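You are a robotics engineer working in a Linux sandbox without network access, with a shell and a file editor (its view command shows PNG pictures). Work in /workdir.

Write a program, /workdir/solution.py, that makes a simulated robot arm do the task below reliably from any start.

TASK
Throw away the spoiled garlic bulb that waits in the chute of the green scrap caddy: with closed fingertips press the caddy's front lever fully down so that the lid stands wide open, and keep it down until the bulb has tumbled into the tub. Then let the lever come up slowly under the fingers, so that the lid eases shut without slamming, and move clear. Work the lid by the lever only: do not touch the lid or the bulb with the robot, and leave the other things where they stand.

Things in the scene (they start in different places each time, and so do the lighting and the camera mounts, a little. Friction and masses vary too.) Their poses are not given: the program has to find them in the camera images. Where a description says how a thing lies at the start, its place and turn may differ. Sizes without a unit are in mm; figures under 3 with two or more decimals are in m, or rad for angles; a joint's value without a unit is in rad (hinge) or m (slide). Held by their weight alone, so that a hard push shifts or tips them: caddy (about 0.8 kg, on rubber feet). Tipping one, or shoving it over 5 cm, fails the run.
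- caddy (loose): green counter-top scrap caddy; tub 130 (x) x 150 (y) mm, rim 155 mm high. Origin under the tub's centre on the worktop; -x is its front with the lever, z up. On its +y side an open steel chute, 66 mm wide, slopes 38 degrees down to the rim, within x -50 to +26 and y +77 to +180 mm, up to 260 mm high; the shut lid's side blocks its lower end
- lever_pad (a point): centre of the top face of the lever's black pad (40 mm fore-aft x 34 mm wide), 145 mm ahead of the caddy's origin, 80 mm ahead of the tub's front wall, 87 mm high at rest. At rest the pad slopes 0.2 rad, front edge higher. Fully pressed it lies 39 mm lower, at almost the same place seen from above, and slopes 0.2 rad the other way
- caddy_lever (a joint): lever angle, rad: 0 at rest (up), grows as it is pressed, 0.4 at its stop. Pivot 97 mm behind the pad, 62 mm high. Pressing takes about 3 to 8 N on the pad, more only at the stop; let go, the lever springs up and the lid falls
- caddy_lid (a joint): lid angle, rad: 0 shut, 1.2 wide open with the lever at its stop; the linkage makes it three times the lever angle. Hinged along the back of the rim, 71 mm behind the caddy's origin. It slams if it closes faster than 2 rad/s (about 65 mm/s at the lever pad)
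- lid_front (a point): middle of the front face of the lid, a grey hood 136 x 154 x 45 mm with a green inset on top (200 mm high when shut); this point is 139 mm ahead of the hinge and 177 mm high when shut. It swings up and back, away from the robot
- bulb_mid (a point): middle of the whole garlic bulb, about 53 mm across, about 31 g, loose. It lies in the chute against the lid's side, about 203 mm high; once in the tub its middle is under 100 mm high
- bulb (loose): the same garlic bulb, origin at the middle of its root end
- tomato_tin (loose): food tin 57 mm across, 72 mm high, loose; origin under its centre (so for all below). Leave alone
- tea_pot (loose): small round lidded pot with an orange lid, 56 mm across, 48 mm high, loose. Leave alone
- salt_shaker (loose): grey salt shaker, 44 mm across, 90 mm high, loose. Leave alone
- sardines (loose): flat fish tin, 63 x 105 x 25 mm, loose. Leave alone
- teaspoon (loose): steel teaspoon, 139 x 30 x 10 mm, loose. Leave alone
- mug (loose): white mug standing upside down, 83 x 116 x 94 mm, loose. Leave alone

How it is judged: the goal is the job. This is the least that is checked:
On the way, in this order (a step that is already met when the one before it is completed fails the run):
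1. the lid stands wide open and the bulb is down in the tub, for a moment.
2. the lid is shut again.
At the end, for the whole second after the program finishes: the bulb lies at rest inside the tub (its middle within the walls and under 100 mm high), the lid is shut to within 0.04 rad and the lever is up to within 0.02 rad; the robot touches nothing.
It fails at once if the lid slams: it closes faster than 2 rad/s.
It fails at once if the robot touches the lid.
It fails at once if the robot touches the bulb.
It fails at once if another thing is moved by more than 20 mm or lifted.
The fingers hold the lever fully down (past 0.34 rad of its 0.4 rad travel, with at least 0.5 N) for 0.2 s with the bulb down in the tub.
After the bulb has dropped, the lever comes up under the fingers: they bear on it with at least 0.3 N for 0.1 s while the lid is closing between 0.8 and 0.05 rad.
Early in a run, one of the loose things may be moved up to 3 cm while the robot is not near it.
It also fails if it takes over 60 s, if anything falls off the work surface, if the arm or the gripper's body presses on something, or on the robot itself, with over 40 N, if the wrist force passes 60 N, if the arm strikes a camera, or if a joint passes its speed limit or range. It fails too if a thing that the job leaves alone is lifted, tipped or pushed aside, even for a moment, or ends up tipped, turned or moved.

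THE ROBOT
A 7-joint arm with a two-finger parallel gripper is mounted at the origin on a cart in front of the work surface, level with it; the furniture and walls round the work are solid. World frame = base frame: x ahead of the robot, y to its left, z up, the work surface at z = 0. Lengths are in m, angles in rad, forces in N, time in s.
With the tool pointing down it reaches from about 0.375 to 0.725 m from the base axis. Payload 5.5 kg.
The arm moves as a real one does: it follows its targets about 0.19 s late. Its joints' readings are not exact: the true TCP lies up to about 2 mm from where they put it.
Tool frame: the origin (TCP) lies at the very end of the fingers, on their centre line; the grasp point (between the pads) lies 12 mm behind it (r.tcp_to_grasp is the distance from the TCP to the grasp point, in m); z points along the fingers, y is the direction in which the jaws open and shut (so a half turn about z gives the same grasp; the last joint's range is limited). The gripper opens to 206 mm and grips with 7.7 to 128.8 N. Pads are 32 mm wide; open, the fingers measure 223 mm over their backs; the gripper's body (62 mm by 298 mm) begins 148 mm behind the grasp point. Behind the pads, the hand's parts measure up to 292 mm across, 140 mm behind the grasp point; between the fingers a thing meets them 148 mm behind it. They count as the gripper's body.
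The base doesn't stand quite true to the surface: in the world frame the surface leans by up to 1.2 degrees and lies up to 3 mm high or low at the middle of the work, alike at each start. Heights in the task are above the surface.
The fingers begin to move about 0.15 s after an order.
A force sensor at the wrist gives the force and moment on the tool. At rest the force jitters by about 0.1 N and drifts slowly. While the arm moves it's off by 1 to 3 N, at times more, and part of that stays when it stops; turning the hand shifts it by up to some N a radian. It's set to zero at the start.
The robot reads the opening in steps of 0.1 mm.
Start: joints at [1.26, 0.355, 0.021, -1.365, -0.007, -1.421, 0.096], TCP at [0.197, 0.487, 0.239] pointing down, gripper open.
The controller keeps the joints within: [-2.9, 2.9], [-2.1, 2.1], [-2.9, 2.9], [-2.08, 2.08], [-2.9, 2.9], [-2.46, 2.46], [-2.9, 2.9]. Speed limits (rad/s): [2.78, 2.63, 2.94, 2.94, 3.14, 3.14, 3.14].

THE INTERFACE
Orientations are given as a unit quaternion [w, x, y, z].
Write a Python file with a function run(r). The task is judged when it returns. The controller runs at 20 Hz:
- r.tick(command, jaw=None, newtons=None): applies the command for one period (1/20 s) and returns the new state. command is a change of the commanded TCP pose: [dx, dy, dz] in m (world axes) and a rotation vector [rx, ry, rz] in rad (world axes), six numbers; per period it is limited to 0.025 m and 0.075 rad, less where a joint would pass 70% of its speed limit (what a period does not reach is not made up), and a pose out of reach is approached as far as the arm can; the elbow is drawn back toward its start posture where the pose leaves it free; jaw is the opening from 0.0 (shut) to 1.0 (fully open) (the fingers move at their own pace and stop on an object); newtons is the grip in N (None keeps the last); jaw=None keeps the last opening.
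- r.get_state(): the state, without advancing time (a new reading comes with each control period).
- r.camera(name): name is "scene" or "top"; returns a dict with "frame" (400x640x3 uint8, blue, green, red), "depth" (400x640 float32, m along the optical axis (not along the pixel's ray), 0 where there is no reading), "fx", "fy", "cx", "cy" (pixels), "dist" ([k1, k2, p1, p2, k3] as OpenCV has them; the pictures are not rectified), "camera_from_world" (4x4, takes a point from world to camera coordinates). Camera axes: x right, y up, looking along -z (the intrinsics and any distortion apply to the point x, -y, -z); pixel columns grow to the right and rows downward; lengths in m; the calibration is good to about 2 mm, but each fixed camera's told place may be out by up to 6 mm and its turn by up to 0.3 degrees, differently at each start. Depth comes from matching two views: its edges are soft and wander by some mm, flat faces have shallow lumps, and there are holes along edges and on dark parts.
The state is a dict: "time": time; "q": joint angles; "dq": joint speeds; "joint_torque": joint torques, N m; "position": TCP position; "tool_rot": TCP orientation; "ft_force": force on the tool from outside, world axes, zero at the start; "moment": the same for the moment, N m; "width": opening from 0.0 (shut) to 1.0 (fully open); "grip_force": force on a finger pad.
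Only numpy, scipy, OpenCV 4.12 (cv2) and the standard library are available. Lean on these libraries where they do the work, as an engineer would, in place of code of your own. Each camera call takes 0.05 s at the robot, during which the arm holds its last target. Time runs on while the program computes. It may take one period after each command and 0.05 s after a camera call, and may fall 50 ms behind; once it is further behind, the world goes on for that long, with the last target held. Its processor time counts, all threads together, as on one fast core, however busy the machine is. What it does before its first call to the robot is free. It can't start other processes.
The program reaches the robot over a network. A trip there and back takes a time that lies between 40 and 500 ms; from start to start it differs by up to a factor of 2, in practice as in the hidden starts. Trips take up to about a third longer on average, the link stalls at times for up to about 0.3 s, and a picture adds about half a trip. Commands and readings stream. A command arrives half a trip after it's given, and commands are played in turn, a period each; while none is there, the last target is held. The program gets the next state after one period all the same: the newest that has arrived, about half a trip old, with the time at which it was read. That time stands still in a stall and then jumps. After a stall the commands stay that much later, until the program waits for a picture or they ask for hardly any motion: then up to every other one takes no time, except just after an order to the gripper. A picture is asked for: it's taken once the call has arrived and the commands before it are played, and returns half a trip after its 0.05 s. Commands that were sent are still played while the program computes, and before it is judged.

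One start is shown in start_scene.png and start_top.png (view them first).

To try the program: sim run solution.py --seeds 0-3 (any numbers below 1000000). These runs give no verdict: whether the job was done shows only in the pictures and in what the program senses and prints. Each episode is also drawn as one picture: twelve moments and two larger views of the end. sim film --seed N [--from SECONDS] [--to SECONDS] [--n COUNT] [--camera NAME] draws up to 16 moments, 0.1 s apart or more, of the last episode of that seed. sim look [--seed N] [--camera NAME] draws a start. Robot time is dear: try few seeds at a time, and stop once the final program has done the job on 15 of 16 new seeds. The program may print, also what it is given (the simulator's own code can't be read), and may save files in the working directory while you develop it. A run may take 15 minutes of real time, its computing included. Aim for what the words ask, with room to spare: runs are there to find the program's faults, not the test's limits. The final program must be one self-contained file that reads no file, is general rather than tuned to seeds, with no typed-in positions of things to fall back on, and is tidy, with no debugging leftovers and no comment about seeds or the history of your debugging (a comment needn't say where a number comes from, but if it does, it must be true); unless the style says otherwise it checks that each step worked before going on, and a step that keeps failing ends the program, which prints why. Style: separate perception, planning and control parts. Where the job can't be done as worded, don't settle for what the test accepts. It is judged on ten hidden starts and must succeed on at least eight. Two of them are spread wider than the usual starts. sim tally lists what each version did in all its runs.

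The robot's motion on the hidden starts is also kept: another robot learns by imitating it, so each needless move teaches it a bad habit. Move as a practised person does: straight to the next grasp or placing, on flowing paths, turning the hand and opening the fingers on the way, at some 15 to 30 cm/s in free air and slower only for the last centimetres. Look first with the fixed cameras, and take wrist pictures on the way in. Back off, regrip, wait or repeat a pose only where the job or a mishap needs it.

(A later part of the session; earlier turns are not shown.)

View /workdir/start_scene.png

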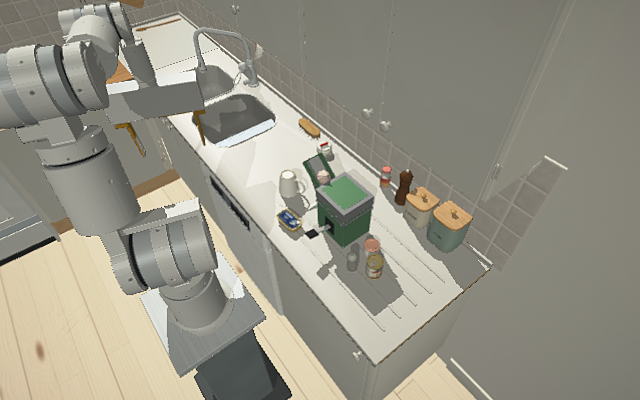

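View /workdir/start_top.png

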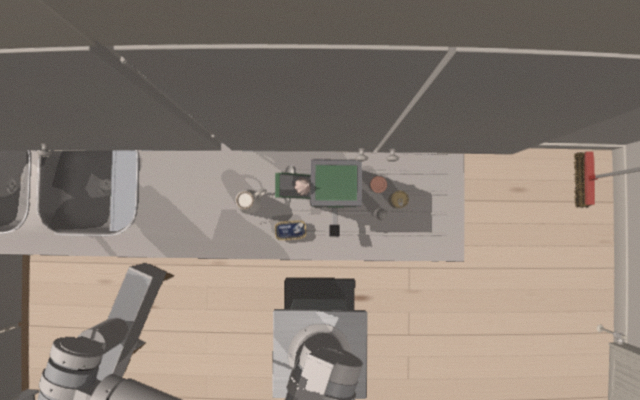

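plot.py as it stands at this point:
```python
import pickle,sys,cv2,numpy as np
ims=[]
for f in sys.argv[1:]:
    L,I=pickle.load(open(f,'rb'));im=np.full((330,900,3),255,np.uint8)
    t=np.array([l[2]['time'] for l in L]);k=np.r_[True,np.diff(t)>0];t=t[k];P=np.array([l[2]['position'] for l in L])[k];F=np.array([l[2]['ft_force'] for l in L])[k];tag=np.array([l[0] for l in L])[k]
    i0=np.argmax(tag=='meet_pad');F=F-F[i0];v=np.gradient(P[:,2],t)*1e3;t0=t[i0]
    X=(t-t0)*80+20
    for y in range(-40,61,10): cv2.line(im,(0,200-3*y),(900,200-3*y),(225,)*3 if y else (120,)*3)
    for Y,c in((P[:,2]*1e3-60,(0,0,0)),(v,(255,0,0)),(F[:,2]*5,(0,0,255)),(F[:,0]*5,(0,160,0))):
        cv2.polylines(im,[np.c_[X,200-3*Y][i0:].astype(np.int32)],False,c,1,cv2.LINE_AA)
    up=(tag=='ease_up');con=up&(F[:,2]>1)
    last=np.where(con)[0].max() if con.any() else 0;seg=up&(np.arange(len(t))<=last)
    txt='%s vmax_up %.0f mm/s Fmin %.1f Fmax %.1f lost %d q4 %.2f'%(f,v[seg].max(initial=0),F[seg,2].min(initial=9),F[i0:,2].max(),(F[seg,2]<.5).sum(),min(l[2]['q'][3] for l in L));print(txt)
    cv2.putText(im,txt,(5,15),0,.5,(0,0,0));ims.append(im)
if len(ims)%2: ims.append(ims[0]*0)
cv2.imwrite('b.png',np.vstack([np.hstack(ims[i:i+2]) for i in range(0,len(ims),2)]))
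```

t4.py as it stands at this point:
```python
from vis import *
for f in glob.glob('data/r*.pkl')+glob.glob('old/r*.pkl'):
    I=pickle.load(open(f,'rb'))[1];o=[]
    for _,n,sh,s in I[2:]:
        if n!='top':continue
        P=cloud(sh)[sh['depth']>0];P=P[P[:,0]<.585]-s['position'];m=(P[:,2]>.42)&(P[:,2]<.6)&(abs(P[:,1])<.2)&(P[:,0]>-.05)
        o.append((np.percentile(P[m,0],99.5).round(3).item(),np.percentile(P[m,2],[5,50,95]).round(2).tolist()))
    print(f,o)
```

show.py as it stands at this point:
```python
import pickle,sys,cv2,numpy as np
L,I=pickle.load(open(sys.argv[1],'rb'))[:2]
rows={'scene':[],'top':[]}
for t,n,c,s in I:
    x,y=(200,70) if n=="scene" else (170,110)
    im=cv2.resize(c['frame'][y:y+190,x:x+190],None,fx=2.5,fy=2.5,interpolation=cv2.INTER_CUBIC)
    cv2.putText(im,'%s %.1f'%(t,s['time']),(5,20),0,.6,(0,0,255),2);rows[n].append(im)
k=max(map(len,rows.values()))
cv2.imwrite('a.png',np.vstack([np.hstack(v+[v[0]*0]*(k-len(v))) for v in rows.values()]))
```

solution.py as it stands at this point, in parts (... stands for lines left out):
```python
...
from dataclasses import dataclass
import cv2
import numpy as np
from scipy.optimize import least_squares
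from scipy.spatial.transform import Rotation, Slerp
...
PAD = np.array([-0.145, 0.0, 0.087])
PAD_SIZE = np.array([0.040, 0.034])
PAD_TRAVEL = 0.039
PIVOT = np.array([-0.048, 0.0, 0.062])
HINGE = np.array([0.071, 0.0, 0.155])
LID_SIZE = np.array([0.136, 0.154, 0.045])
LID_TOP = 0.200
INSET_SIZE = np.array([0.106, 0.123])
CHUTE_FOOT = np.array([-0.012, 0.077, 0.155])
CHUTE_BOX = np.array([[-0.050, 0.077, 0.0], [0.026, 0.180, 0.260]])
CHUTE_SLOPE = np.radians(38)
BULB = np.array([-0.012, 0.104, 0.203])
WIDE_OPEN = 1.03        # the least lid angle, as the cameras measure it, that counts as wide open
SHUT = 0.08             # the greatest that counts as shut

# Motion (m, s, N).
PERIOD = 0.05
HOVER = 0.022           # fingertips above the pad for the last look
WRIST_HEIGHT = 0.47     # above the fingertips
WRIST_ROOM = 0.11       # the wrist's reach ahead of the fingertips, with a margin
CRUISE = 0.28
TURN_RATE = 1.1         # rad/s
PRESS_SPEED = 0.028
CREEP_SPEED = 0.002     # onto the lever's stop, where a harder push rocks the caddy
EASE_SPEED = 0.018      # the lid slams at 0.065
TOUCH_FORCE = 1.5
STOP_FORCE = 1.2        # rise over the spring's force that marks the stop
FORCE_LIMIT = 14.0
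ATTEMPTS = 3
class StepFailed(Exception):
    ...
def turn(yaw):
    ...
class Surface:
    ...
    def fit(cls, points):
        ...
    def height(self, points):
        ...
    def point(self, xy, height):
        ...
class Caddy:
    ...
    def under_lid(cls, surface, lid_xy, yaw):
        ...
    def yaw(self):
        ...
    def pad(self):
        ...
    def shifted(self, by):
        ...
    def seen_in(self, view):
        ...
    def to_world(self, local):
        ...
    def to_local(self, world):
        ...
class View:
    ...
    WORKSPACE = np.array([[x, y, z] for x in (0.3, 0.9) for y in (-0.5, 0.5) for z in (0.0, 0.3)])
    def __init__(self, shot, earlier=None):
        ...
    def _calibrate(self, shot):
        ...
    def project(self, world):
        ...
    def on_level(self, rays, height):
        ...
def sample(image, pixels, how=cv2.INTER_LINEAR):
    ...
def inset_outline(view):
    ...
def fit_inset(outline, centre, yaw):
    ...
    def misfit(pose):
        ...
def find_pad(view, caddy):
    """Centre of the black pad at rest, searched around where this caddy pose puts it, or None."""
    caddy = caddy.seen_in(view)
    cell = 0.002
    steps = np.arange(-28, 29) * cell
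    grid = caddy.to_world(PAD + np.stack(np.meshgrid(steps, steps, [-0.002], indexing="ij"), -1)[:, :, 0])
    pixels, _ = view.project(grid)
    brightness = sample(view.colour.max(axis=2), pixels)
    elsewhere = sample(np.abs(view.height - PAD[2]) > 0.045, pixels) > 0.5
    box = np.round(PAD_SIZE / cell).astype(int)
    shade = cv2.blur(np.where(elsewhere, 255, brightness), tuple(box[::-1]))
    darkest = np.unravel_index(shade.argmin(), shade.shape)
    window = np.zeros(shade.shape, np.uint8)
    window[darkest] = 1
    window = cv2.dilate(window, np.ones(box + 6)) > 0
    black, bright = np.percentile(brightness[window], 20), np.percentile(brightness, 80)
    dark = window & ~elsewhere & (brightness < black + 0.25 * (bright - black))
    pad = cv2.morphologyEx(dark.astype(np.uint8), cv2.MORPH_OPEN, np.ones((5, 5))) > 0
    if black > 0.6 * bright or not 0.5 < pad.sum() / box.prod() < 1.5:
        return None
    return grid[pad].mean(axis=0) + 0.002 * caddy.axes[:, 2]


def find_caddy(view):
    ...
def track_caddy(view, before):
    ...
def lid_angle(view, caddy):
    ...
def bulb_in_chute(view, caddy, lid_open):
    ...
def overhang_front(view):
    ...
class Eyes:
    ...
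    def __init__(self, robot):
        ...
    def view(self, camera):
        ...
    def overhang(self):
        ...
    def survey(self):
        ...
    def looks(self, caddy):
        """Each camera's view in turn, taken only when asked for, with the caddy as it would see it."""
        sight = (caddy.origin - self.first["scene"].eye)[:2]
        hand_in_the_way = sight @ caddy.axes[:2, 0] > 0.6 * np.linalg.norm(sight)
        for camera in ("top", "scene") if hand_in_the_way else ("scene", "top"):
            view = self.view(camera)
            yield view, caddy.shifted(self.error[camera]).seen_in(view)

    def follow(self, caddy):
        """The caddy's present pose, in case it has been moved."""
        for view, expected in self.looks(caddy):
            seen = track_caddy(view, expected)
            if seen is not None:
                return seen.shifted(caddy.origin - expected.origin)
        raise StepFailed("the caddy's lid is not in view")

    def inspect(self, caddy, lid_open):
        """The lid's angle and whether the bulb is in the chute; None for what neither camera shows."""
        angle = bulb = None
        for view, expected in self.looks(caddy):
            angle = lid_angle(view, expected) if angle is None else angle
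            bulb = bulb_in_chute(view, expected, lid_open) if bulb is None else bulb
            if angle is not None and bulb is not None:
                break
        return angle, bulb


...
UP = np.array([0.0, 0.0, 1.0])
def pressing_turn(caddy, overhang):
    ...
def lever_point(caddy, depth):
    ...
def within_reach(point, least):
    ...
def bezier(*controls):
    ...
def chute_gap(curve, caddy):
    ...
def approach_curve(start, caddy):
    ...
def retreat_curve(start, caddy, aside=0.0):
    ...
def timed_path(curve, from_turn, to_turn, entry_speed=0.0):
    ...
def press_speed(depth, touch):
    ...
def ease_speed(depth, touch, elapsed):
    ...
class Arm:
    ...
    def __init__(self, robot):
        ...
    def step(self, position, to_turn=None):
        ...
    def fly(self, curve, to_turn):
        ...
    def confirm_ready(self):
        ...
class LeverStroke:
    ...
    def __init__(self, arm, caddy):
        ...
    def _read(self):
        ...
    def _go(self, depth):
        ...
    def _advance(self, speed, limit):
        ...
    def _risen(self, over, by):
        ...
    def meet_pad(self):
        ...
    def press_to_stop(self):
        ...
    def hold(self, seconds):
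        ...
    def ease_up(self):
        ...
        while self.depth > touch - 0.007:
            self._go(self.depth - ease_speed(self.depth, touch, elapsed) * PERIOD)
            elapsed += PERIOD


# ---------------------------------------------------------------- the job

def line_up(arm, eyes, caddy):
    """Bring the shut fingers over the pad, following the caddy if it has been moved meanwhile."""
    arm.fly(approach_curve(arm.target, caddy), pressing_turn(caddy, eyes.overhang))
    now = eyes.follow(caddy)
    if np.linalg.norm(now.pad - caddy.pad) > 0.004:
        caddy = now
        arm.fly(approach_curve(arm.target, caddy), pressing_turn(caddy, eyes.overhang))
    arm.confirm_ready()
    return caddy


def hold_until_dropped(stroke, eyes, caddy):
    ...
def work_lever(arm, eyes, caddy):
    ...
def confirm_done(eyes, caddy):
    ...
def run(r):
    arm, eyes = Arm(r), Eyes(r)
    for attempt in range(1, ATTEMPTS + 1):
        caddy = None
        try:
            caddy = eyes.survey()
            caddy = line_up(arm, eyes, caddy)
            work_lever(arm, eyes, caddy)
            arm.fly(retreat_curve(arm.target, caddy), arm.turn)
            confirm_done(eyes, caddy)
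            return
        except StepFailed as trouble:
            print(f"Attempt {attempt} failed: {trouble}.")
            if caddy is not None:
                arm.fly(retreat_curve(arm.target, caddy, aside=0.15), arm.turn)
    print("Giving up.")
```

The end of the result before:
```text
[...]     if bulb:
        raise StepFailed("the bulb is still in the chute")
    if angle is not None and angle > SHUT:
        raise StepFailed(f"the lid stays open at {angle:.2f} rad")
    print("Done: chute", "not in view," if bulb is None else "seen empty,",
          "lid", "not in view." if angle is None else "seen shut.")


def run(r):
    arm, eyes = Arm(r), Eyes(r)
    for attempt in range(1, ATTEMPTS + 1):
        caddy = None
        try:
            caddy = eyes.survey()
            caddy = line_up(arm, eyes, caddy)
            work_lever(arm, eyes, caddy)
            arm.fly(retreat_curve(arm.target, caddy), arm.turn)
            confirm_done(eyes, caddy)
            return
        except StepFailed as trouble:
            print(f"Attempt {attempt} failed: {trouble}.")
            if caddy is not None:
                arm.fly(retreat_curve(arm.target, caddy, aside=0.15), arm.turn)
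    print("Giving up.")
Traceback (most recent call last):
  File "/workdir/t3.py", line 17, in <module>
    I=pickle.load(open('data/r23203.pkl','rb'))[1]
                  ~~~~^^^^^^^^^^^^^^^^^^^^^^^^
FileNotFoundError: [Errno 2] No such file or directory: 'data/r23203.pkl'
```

```bash
cd /workdir; sed -i 's#data/r23203#old/r23203#' t3.py; python3 t3.py | grep ' T ' | sort -k11 -n | head -6;python3 t3.py | grep ' T ' | sort -k7 -n | head -3; mv data/r*.pkl old; cat solution.py logger.py > e.py; sim run e.py --seeds 100-107 | grep -v -e drawn -e printed; python3 plot.py data/r*.pkl
```

```text
0.67 -0.25 0.7 T 4.0 rmin 0.385 (pad 0.656) gap 0.042 v 0.28 rot 0.007
0.6 0 0.7 T 3.1 rmin 0.390 (pad 0.498) gap 0.044 v 0.28 rot 0.010
0.67 0 0.7 T 3.1 rmin 0.429 (pad 0.567) gap 0.044 v 0.28 rot 0.010
0.6 -0.25 0.7 T 4.2 rmin 0.351 (pad 0.598) gap 0.045 v 0.28 rot 0.007
0.54 -0.25 0.7 T 4.2 rmin 0.321 (pad 0.550) gap 0.048 v 0.28 rot 0.007
0.54 0 0.7 T 3.2 rmin 0.348 (pad 0.439) gap 0.051 v 0.28 rot 0.009
0.54 -0.25 0.7 T 4.2 rmin 0.321 (pad 0.550) gap 0.048 v 0.28 rot 0.007
0.54 0 0.7 T 3.2 rmin 0.348 (pad 0.439) gap 0.051 v 0.28 rot 0.009
0.6 -0.25 0.7 T 4.2 rmin 0.351 (pad 0.598) gap 0.045 v 0.28 rot 0.007
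seed 100: ran (13.16 s)
  peaks (forces smoothed over 0.04 s; joint_speed as a share of its limit): {'wrist_N': 12.01, 'joint_speed': 0.2}
    survey t=0.49 (array([434.8,   9.6,  88.2]), -18.4, array([ 3.5,  2.8, -0.5]))
    follow t=3.38 (array([-0.4,  1.1, -0. ]), 0.2)
    meet_pad t=4.68 touch 0.0
    press_to_stop t=6.53 travel 38.2 F [3.2 3.2 3.8 5.8 7.7 9.2]
    inspect t=6.83 (np.float64(1.1900000000000002), False)
    inspect t=11.22 (np.float64(0.010000000000000016), False)
    Done: chute seen empty, lid seen shut.
    log 84498
seed 101: ran (13.37 s)
  peaks (forces smoothed over 0.04 s; joint_speed as a share of its limit): {'wrist_N': 9.08, 'joint_speed': 0.26}
    survey t=0.43 (array([ 418. , -144.9,   84.1]), 3.9, array([-1.9,  0.5,  3.1]))
    follow t=3.81 (array([-1.2, -2.5, -0.1]), -0.1)
    meet_pad t=4.95 touch -5.3
    press_to_stop t=6.85 travel 38.3 F [2.9 3.1 3.5 5.6 5.6 5.5]
    inspect t=7.18 (np.float64(1.1500000000000001), False)
    inspect t=11.54 (np.float64(1.3877787807814457e-17), False)
    Done: chute seen empty, lid seen shut.
    log 06262
seed 102: ran (13.59 s)
  peaks (forces smoothed over 0.04 s; joint_speed as a share of its limit): {'wrist_N': 11.8, 'joint_speed': 0.18}
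    survey t=0.47 (array([414.1, 112.5,  89.8]), -7.8, array([-6.2, -1.7,  1.1]))
    follow t=2.99 (array([-0.5, -0.7,  0. ]), 0.2)
    meet_pad t=4.35 touch 1.2
    press_to_stop t=6.80 travel 39.5 F [2.5 2.5 3.4 4.7 5.4 6.4]
    inspect t=7.17 (np.float64(1.1800000000000002), False)
    inspect t=11.65 (np.float64(-0.01999999999999999), False)
    Done: chute seen empty, lid seen shut.
    log 08269
seed 103: ran (14.99 s)
  peaks (forces smoothed over 0.04 s; joint_speed as a share of its limit): {'wrist_N': 8.63, 'joint_speed': 0.24}
    survey t=1.31 (array([ 458.7, -135.8,   85.4]), 14.5, array([ -3.2, -10.6,   3.1]))
    follow t=4.78 (array([-0.7, -0.9, -0.3]), 0.4)
    meet_pad t=5.97 touch -3.7
    press_to_stop t=7.97 travel 39.2 F [2.9 3.1 3.  5.8 6.6 6.1]
    inspect t=8.34 (np.float64(1.09), False)
    inspect t=12.87 (np.float64(1.3877787807814457e-17), False)
    Done: chute seen empty, lid seen shut.
    log 58639
seed 104: ran (12.87 s)
  peaks (forces smoothed over 0.04 s; joint_speed as a share of its limit): {'wrist_N': 6.15, 'joint_speed': 0.18}
    survey t=0.47 (array([473.6, 116.4,  78.6]), -14.8, array([ 4.4, -0.7, -2.5]))
    follow t=3.08 (array([ 0.2,  0.8, -0. ]), 0.1)
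    meet_pad t=4.03 touch -8.9
    press_to_stop t=6.24 travel 40.0 F [3.6 3.7 4.7 5.8 5.4 5.3]
    inspect t=6.52 (np.float64(1.1800000000000002), False)
    inspect t=10.97 (np.float64(0.010000000000000016), False)
    Done: chute seen empty, lid seen shut.
    log 51470
seed 105: ran (15.03 s)
  peaks (forces smoothed over 0.04 s; joint_speed as a share of its limit): {'wrist_N': 13.98, 'joint_speed': 0.17}
    survey t=1.26 (array([401.4, 170.7,  94.2]), 0.9, array([-6.5, -8.5,  1.8]))
    follow t=3.64 (array([-0.5,  1. , -0. ]), -0.2)
    meet_pad t=5.20 touch 5.4
    press_to_stop t=7.83 travel 40.1 F [2.8 3.4 4.2 5.1 5.8 6.6]
    inspect t=8.18 (np.float64(1.2), False)
    inspect t=12.97 (np.float64(-0.01999999999999999), False)
    Done: chute seen empty, lid seen shut.
    log 02051
seed 106: ran (15.87 s)
  peaks (forces smoothed over 0.04 s; joint_speed as a share of its limit): {'wrist_N': 6.19, 'joint_speed': 0.24}
    survey t=0.72 (array([ 475.4, -123.4,   90. ]), -1.2, array([1.2, 0.8, 1.8]))
    follow t=4.39 (array([-0.5, -1.1,  0.6]), -0.0)
    meet_pad t=5.80 touch 0.0
    press_to_stop t=8.05 travel 40.4 F [3.1 3.2 3.5 4.9 4.7 4.2]
    inspect t=8.90 (np.float64(1.2100000000000002), False)
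    inspect t=13.62 (np.float64(1.3877787807814457e-17), False)
    Done: chute seen empty, lid seen shut.
    log 26340
seed 107: ran (13.19 s)
  peaks (forces smoothed over 0.04 s; joint_speed as a share of its limit): {'wrist_N': 9.15, 'joint_speed': 0.26}
    survey t=0.41 (array([ 409.4, -137. ,   87. ]), 9.4, array([-0. , -0.1, -1.3]))
    follow t=3.71 (array([-1.8, -1. ,  0.4]), 0.2)
    meet_pad t=4.86 touch -2.5
    press_to_stop t=6.77 travel 38.2 F [2.6 2.6 3.9 5.8 7.  7.8]
    inspect t=7.01 (np.float64(1.1900000000000002), False)
    inspect t=11.35 (np.float64(1.3877787807814457e-17), False)
    Done: chute seen empty, lid seen shut.
    log 92367
8 run
data/r02051.pkl vmax_up 22 mm/s Fmin 1.2 Fmax 11.3 lost 0 q4 -1.86
data/r06262.pkl vmax_up 20 mm/s Fmin 1.5 Fmax 8.1 lost 0 q4 -1.85
data/r08269.pkl vmax_up 21 mm/s Fmin 1.1 Fmax 9.9 lost 0 q4 -1.87
data/r26340.pkl vmax_up 19 mm/s Fmin 2.4 Fmax 5.8 lost 0 q4 -1.73
data/r51470.pkl vmax_up 19 mm/s Fmin 1.5 Fmax 5.5 lost 0 q4 -1.73
data/r58639.pkl vmax_up 20 mm/s Fmin 1.3 Fmax 8.1 lost 0 q4 -1.77
data/r84498.pkl vmax_up 20 mm/s Fmin 1.7 Fmax 10.8 lost 0 q4 -1.86
data/r92367.pkl vmax_up 20 mm/s Fmin 1.9 Fmax 7.8 lost 0 q4 -1.87
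```

```bash
cd /workdir; cat > sheet.py <<'E'
from solution import *
import pickle,sys
rows=[]
for f in sys.argv[1:]:
    L,I=pickle.load(open(f,'rb'))
    class R:
        def camera(s,n): return [i[2] for i in I if i[1]==n][0]
    e=Eyes(R());c=e.survey();row=[]
    down=[i for i in I if i[3]['position'][2]<.07]
    for _,n,sh,s in [I[0],down[0],I[-1],I[-2]]:
        v=View(sh,e.first[n]);p=(v.project(c.to_world(np.array([[-.05,0.02,.12]])))[0][0]+v.corner).astype(int)
        im=cv2.resize(sh['frame'][p[1]-55:p[1]+55,p[0]-80:p[0]+80],None,fx=1.5,fy=1.5,interpolation=cv2.INTER_CUBIC);cv2.putText(im,'%s %.1f'%(f[-9:-4],s['time']),(3,12),0,.4,(0,0,255));row.append(im)
    rows.append(np.hstack(row))
    a=View(I[0][2]);b=View(I[-1][2],a);t0,t1=[track_caddy(v,c.shifted(e.error['top']).seen_in(v)) for v in(a,b)]
    if t0 and t1: print(f,'caddy moved mm',np.linalg.norm(t0.origin-t1.origin).round(4)*1e3,np.degrees(t1.yaw-t0.yaw).round(1))
cv2.imwrite('a.png',np.vstack([np.hstack(rows[i:i+2]) for i in range(0,len(rows),2)]))
E
python3 sheet.py data/r*.pkl; sim film --seed 103 --from 4.5 --to 12.5 --n 8 --camera scene
```

View /workdir/a.png

```text
data/r02051.pkl caddy moved mm 0.9 -0.1
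data/r06262.pkl caddy moved mm 0.3 0.2
data/r08269.pkl caddy moved mm 1.3 -0.3
data/r26340.pkl caddy moved mm 0.2 -0.4
data/r51470.pkl caddy moved mm 0.1 -0.1
data/r58639.pkl caddy moved mm 0.5 0.0
data/r84498.pkl caddy moved mm 1.5 0.0
data/r92367.pkl caddy moved mm 1.2 0.2
picture: /workdir/pics/part_1_103.png
```

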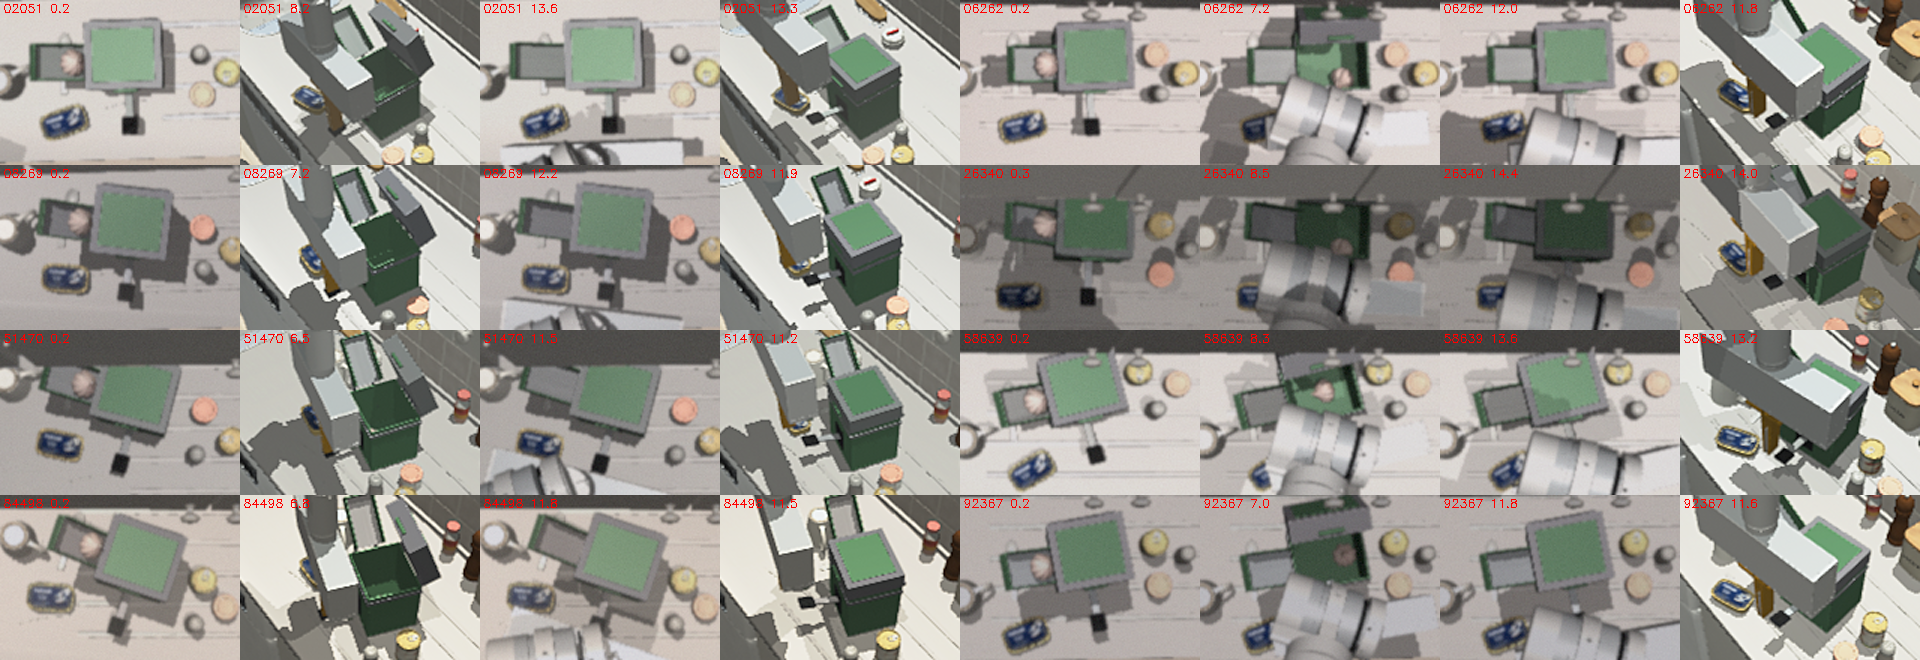

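```bash
cd /workdir; python3 - <<'E'
import pickle,glob,numpy as np
src=open('solution.py').read().replace("    if black > 0.6","    M.append((round(float(black/bright),2),round(float(pad.sum()/box.prod()),2)))\n    if black > 0.6").replace("    zoom = 4","    M.append(round(float(np.median(greenness[inset])),2));zoom = 4")
import types,sys;m=types.ModuleType('m');sys.modules['m']=m;m.M=[];exec(src,m.__dict__)
for f in glob.glob('data/r*.pkl')+glob.glob('old/r*.pkl'):
    I=pickle.load(open(f,'rb'))[1];T,S=m.View(I[0][2]),m.View(I[1][2]);m.M.clear()
    c=m.find_caddy(S);m.inset_outline(T);m.find_pad(S,c);m.find_pad(T,c);print(f,m.M)
E
```

```bash
cd /workdir; sim run solution.py --seeds 108-115 | grep -v printed; sim tally
```

```text
data/r58639.pkl [0.29, 0.19, (0.18, 0.76), (0.17, 0.73)]
data/r84498.pkl [0.28, 0.17, (0.18, 0.8), (0.35, 0.76)]
data/r08269.pkl [0.26, 0.17, (0.19, 0.82), (0.3, 0.79)]
data/r02051.pkl [0.26, 0.17, (0.29, 0.79), (0.15, 0.76)]
data/r51470.pkl [0.27, 0.18, (0.17, 0.8), (0.18, 0.77)]
data/r92367.pkl [0.29, 0.2, (0.19, 0.82), (0.18, 0.74)]
data/r26340.pkl [0.27, 0.22, (0.29, 0.81), (0.17, 0.76)]
data/r06262.pkl [0.28, 0.19, (0.19, 0.81), (0.16, 0.76)]
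old/r84790.pkl [0.27, 0.21, (0.18, 0.78), (0.15, 0.66)]
old/r36024.pkl [0.23, 0.22, (0.24, 0.86), (0.17, 0.74)]
old/r23203.pkl [0.29, 0.17, (0.17, 0.81), (0.34, 0.77)]
old/r12849.pkl [0.29, 0.17, (0.19, 0.8), (0.33, 0.83)]
old/r36490.pkl [0.24, 0.19, (0.37, 0.81), (0.16, 0.74)]
old/r87318.pkl [0.3, 0.22, (0.18, 0.77), (0.16, 0.78)]
old/r58905.pkl [0.24, 0.16, (0.35, 0.87), (0.28, 0.77)]
old/r00506.pkl [0.28, 0.15, (0.2, 0.78), (0.19, 0.75)]
old/r60767.pkl [0.24, 0.17, (0.22, 0.79), (0.17, 0.69)]
old/r76656.pkl [0.25, 0.19, (0.34, 0.84), (0.17, 0.77)]
old/r72676.pkl [0.28, 0.16, (0.19, 0.79), (0.3, 0.74)]
old/r11820.pkl [0.27, 0.21, (0.21, 0.79), (0.17, 0.68)]
```

```text
seed 108: ran (12.76 s)
  peaks (forces smoothed over 0.04 s; joint_speed as a share of its limit): {'wrist_N': 10.01, 'joint_speed': 0.21}
    Done: chute seen empty, lid seen shut.
seed 109: ran (13.17 s)
  peaks (forces smoothed over 0.04 s; joint_speed as a share of its limit): {'wrist_N': 12.29, 'joint_speed': 0.16}
    Done: chute seen empty, lid seen shut.
seed 110: ran (14.15 s)
  peaks (forces smoothed over 0.04 s; joint_speed as a share of its limit): {'wrist_N': 6.17, 'joint_speed': 0.24}
    Done: chute seen empty, lid seen shut.
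seed 111: ran (13.71 s)
  peaks (forces smoothed over 0.04 s; joint_speed as a share of its limit): {'wrist_N': 6.02, 'joint_speed': 0.23}
    Done: chute seen empty, lid seen shut.
seed 112: ran (12.87 s)
  peaks (forces smoothed over 0.04 s; joint_speed as a share of its limit): {'wrist_N': 12.78, 'joint_speed': 0.17}
    Done: chute seen empty, lid seen shut.
seed 113: ran (13.67 s)
  peaks (forces smoothed over 0.04 s; joint_speed as a share of its limit): {'wrist_N': 10.77, 'joint_speed': 0.24}
    Done: chute seen empty, lid seen shut.
seed 114: ran (14.35 s)
  peaks (forces smoothed over 0.04 s; joint_speed as a share of its limit): {'wrist_N': 2.46, 'joint_speed': 0.25}
    Attempt 1 failed: the caddy's lid is not in view.
    Attempt 2 failed: the caddy's lid is not in view.
    Attempt 3 failed: the caddy's lid is not in view.
    Giving up.
seed 115: ran (13.32 s)
  peaks (forces smoothed over 0.04 s; joint_speed as a share of its limit): {'wrist_N': 9.61, 'joint_speed': 0.22}
    Done: chute seen empty, lid seen shut.
seed 108 drawn, picture: /workdir/pics/film_36_108.png
seed 109 drawn, picture: /workdir/pics/film_36_109.png
seed 110 drawn, picture: /workdir/pics/film_36_110.png
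seed 111 drawn, picture: /workdir/pics/film_36_111.png
seed 112 drawn, picture: /workdir/pics/film_36_112.png
seed 113 drawn, picture: /workdir/pics/film_36_113.png
seed 114 drawn, picture: /workdir/pics/film_36_114.png
seed 115 drawn, picture: /workdir/pics/film_36_115.png
8 run
version 1, cap.py: 6 runs, on seeds 0-5; peak wrist force 0 N, highest fall 0 mm, largest shift of a thing to be left alone 0 mm
version 2, exp1.py: 1 runs, on seeds 0; peak wrist force 1 N, highest fall 0 mm, largest shift of a thing to be left alone 0 mm
version 3, e.py: 1 runs, on seeds 0; peak wrist force 13 N, highest fall 125 mm, largest shift of a thing to be left alone 0 mm
version 4, e.py: 4 runs, on seeds 0-3; peak wrist force 14 N, highest fall 155 mm, largest shift of a thing to be left alone 0 mm
version 5, e.py: 6 runs, on seeds 10-15; peak wrist force 13 N, highest fall 165 mm, largest shift of a thing to be left alone 0 mm
version 6, e.py: 1 runs, on seeds 20; peak wrist force 12 N, highest fall 115 mm, largest shift of a thing to be left alone 0 mm
version 7, e.py: 1 runs, on seeds 21; peak wrist force 10 N, highest fall 135 mm, largest shift of a thing to be left alone 0 mm
version 8, e.py: 8 runs, on seeds 100-107; peak wrist force 14 N, highest fall 166 mm, largest shift of a thing to be left alone 0 mm
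version 9, solution.py as it stands: 8 runs, on seeds 108-115; peak wrist force 13 N, highest fall 164 mm, largest shift of a thing to be left alone 0 mm
```

```bash
cd /workdir; mv data/r*.pkl old; (cat solution.py; echo ATTEMPTS=1; cat logger.py) > e.py; sim run e.py --seeds 114; sed -i 's/x,y=(200,70) if n=="scene" else (170,110)/x,y=(230,90) if n=="scene" else (240,100)/' show.py; python3 show.py data/r*.pkl
```

View /workdir/a.png

```text
seed 114: ran (7.55 s)
  peaks (forces smoothed over 0.04 s; joint_speed as a share of its limit): {'wrist_N': 2.41, 'joint_speed': 0.25}
  printed:
    survey t=0.53 (array([ 463.1, -179. ,   91.7]), 8.2, array([2.3, 5.6, 2.6]))
    Attempt 1 failed: the caddy's lid is not in view.
    Giving up.
    log 94947
seed 114 drawn, picture: /workdir/pics/film_37_114.png
1 run
```

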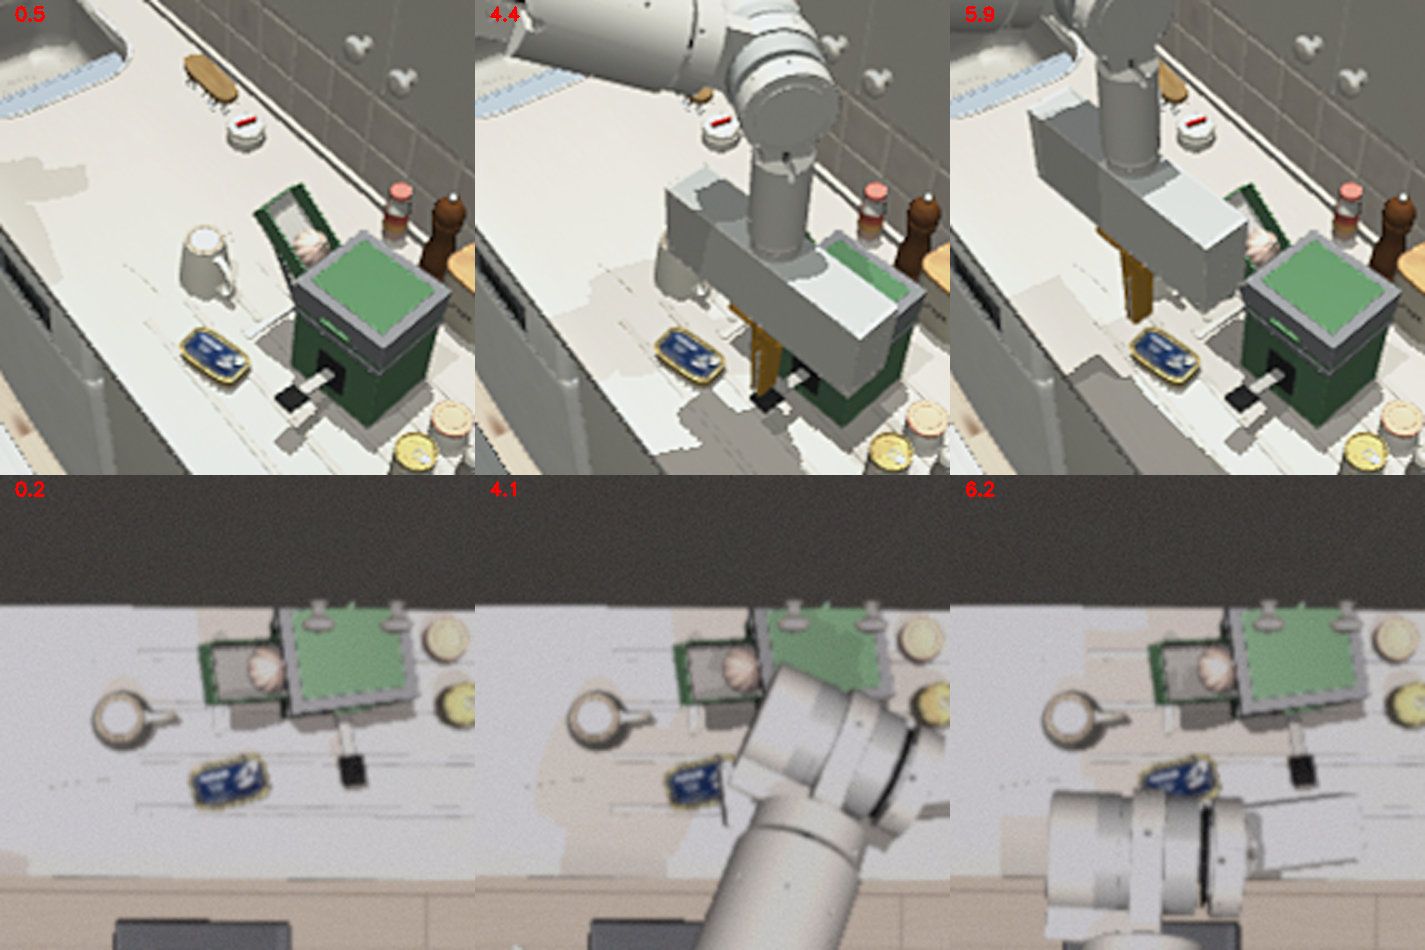

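```bash
cd /workdir; python3 - <<'E'
s=open('solution.py').read()
def rep(a,b):
    global s
    assert s.count(a)==1,a
    s=s.replace(a,b)
a=s.index('    def follow');b=s.index('    def inspect')
s=s[:a]+'''    def follow(self, caddy):
        """The caddy's present pose, from its lid or else its pad; None if the arm hides both."""
        by_pad = None
        for view, expected in self.looks(caddy):
            seen = track_caddy(view, expected)
            if seen is not None:
                return seen.shifted(caddy.origin - expected.origin)
            pad = find_pad(view, expected)
            if pad is not None and np.linalg.norm(pad - expected.pad) < 0.04:
                by_pad = caddy.shifted(pad - expected.pad)
        return by_pad

'''+s[b:]
rep('''def line_up(arm, eyes, caddy):
    """Bring the shut fingers over the pad, following the caddy if it has been moved meanwhile."""''','''def line_up(arm, eyes, caddy, from_afar):
    """Bring the shut fingers over the pad, following the caddy if it was moved while the hand was away."""''')
rep('''    if np.linalg.norm(now.pad - caddy.pad) > 0.004:''','''    if now is None and from_afar:
        raise StepFailed("the arm hides the caddy's lid and pad")
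    if now is not None and np.linalg.norm(now.pad - caddy.pad) > 0.005:''')
rep("line_up(arm, eyes, caddy)\n            work","line_up(arm, eyes, caddy, from_afar=attempt == 1)\n            work")
rep("WRIST_ROOM = 0.11","WRIST_ROOM = 0.13")
rep("    elsewhere = sample(np.abs(view.height - PAD[2]) > 0.045, pixels) > 0.5","    elsewhere = sample((view.height < PAD[2] - 0.045) | (view.height > PAD[2] + 0.02), pixels) > 0.5")
open('solution.py','w').write(s)
E
python3 t4.py | head -1; cat > t5.py <<'E'
from solution import *
import pickle,glob
np.set_printoptions(precision=1,suppress=True,linewidth=160)
rng=np.random.default_rng(0)
for f in glob.glob('data/r*.pkl')+glob.glob('old/r*.pkl'):
    I=pickle.load(open(f,'rb'))[1]
    class R:
        def camera(s,n): return [i[2] for i in I if i[1]==n][0]
    e=Eyes(R());c=e.survey();out=[]
    for _,n,sh,s in [i for i in I[2:] if np.linalg.norm(s_:=i[3]['position']-c.pad)<.035]+[I[-2]]:
        if n=='top':continue
        v=View(sh,e.first[n]);x=c.shifted(e.error[n]).seen_in(v);er=[]
        for k in range(9):
            a=k*.785;g=x.shifted((k>0)*.03*np.array([np.cos(a),np.sin(a),0]));p=find_pad(v,g);er.append(np.nan if p is None else np.linalg.norm(p-x.pad)*1e3)
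        out.append(np.array(er))
    print(f,round(np.degrees(c.yaw)),np.abs(e.error['top']).max()>0,*out)
E
sed -i 's/return \[i\[2\] for i in I if i\[1\]==n\]\[0\]/return [i[2] for i in I if i[1]==n][0]/' t5.py; python3 t5.py
```

```text
data/r94947.pkl [(0.084, [0.49, 0.52, 0.56]), (0.052, [0.49, 0.51, 0.52])]
data/r94947.pkl 8 True [1.9 nan 1.9 1.4 1.8 2.6 2.5 nan 2.4] [ 0.6  nan  0.7  0.7  0.7  1.   0.7  nan 75.7]
old/r84790.pkl -16 True [ 4.4  4.7  4.7  4.7  5.   5.2  4.8 83.   nan] [1.6 1.2 1.4 1.4 1.2 1.3 1.5 1.4 1. ]
old/r36024.pkl -19 True [ nan  nan  nan  nan  nan  nan  nan 85.8  nan] [1.8 1.5 1.2 1.5 1.9 1.4 1.8 1.7 nan]
old/r58639.pkl 14 True [1.6 1.6 1.7 1.4 1.6 1.  1.2 1.3 0.7]
old/r84498.pkl -18 True [nan nan nan nan nan nan nan nan nan] [1.7 1.2 1.1 1.1 1.3 1.1 1.3 0.8 1.1]
old/r08269.pkl -8 True [0.5 1.3 0.6 0.6 0.4 0.4 0.5 0.6 nan] [1.6 1.8 1.5 1.8 1.7 1.5 1.7 1.4 nan]
old/r02051.pkl 1 True [ 0.9  1.   0.7  1.2  1.1  0.6  1.   1.4 75.4] [ 1.7  nan  1.9  1.5  1.8  2.1  1.6  1.6 77.6]
old/r23203.pkl -18 True [ 0.5  0.9  1.   1.2  1.   1.3  1.1 85.   nan] [ 1.3  1.1  0.9  1.1  1.   0.7  1.2 85.7  nan]
old/r12849.pkl -16 True [0.3 0.6 0.8 0.7 0.3 0.1 0.2 0.4 0.3] [1.5 1.6 1.9 1.8 1.6 1.8 1.6 1.7 1.6]
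old/r36490.pkl 15 True [0.2 nan 0.7 0.5 0.1 0.8 0.6 1.3 1.3]
old/r87318.pkl 18 True [ 0.4 73.5  0.1  0.3  0.4  0.1  0.7 69.6 74.5] [ 0.5 73.   0.7  0.9  0.7  0.7  0.8 70.6 73.6]
old/r51470.pkl -15 True [2.3 2.2 2.1 2.3 2.2 2.3 2.1 nan nan] [nan nan nan nan nan nan nan nan nan] [ 0.2  0.3  0.2  0.   0.4  0.1  0.4 74.4 74.9]
old/r58905.pkl -14 True [0.1 0.5 0.4 0.1 0.  0.3 0.3 0.7 0.1] [ nan  nan  nan  nan  5.   6.7  7.   nan 78.6]
old/r00506.pkl 3 True [3.5 3.4 3.7 3.3 3.5 3.6 3.4 3.3 3.6] [0.5 nan 0.8 0.7 0.9 0.7 1.3 1.3 0.6]
old/r92367.pkl 9 True [1.1 0.9 1.4 1.4 1.5 0.9 1.1 1.4 1.4]
old/r60767.pkl -13 True [1.8 2.  2.1 1.7 2.3 1.6 1.9 1.2 1.7] [nan nan nan nan nan nan nan nan nan] [1.9 2.1 1.6 1.5 1.7 1.9 1.5 1.4 1.5]
old/r76656.pkl -19 True [3.2 3.5 3.4 3.5 3.3 3.5 3.2 3.2 3.2] [1.8 1.9 1.8 1.9 1.7 1.8 1.6 1.9 1.4]
old/r26340.pkl -1 True [0.1 nan 0.6 0.4 0.2 0.3 0.2 0.4 0.4]
old/r06262.pkl 4 True [ 1.2  1.3  1.1  1.1  1.3  1.4  1.3  1.3 85.7]
old/r72676.pkl -10 True [0.7 1.  0.2 0.8 0.4 0.6 0.6 0.6 0.9] [0.9 0.8 0.8 0.8 0.7 0.8 0.7 1.  0.8]
old/r11820.pkl 1 True [0.7 nan 0.8 0.9 1.  0.7 1.  0.8 0.6]
```

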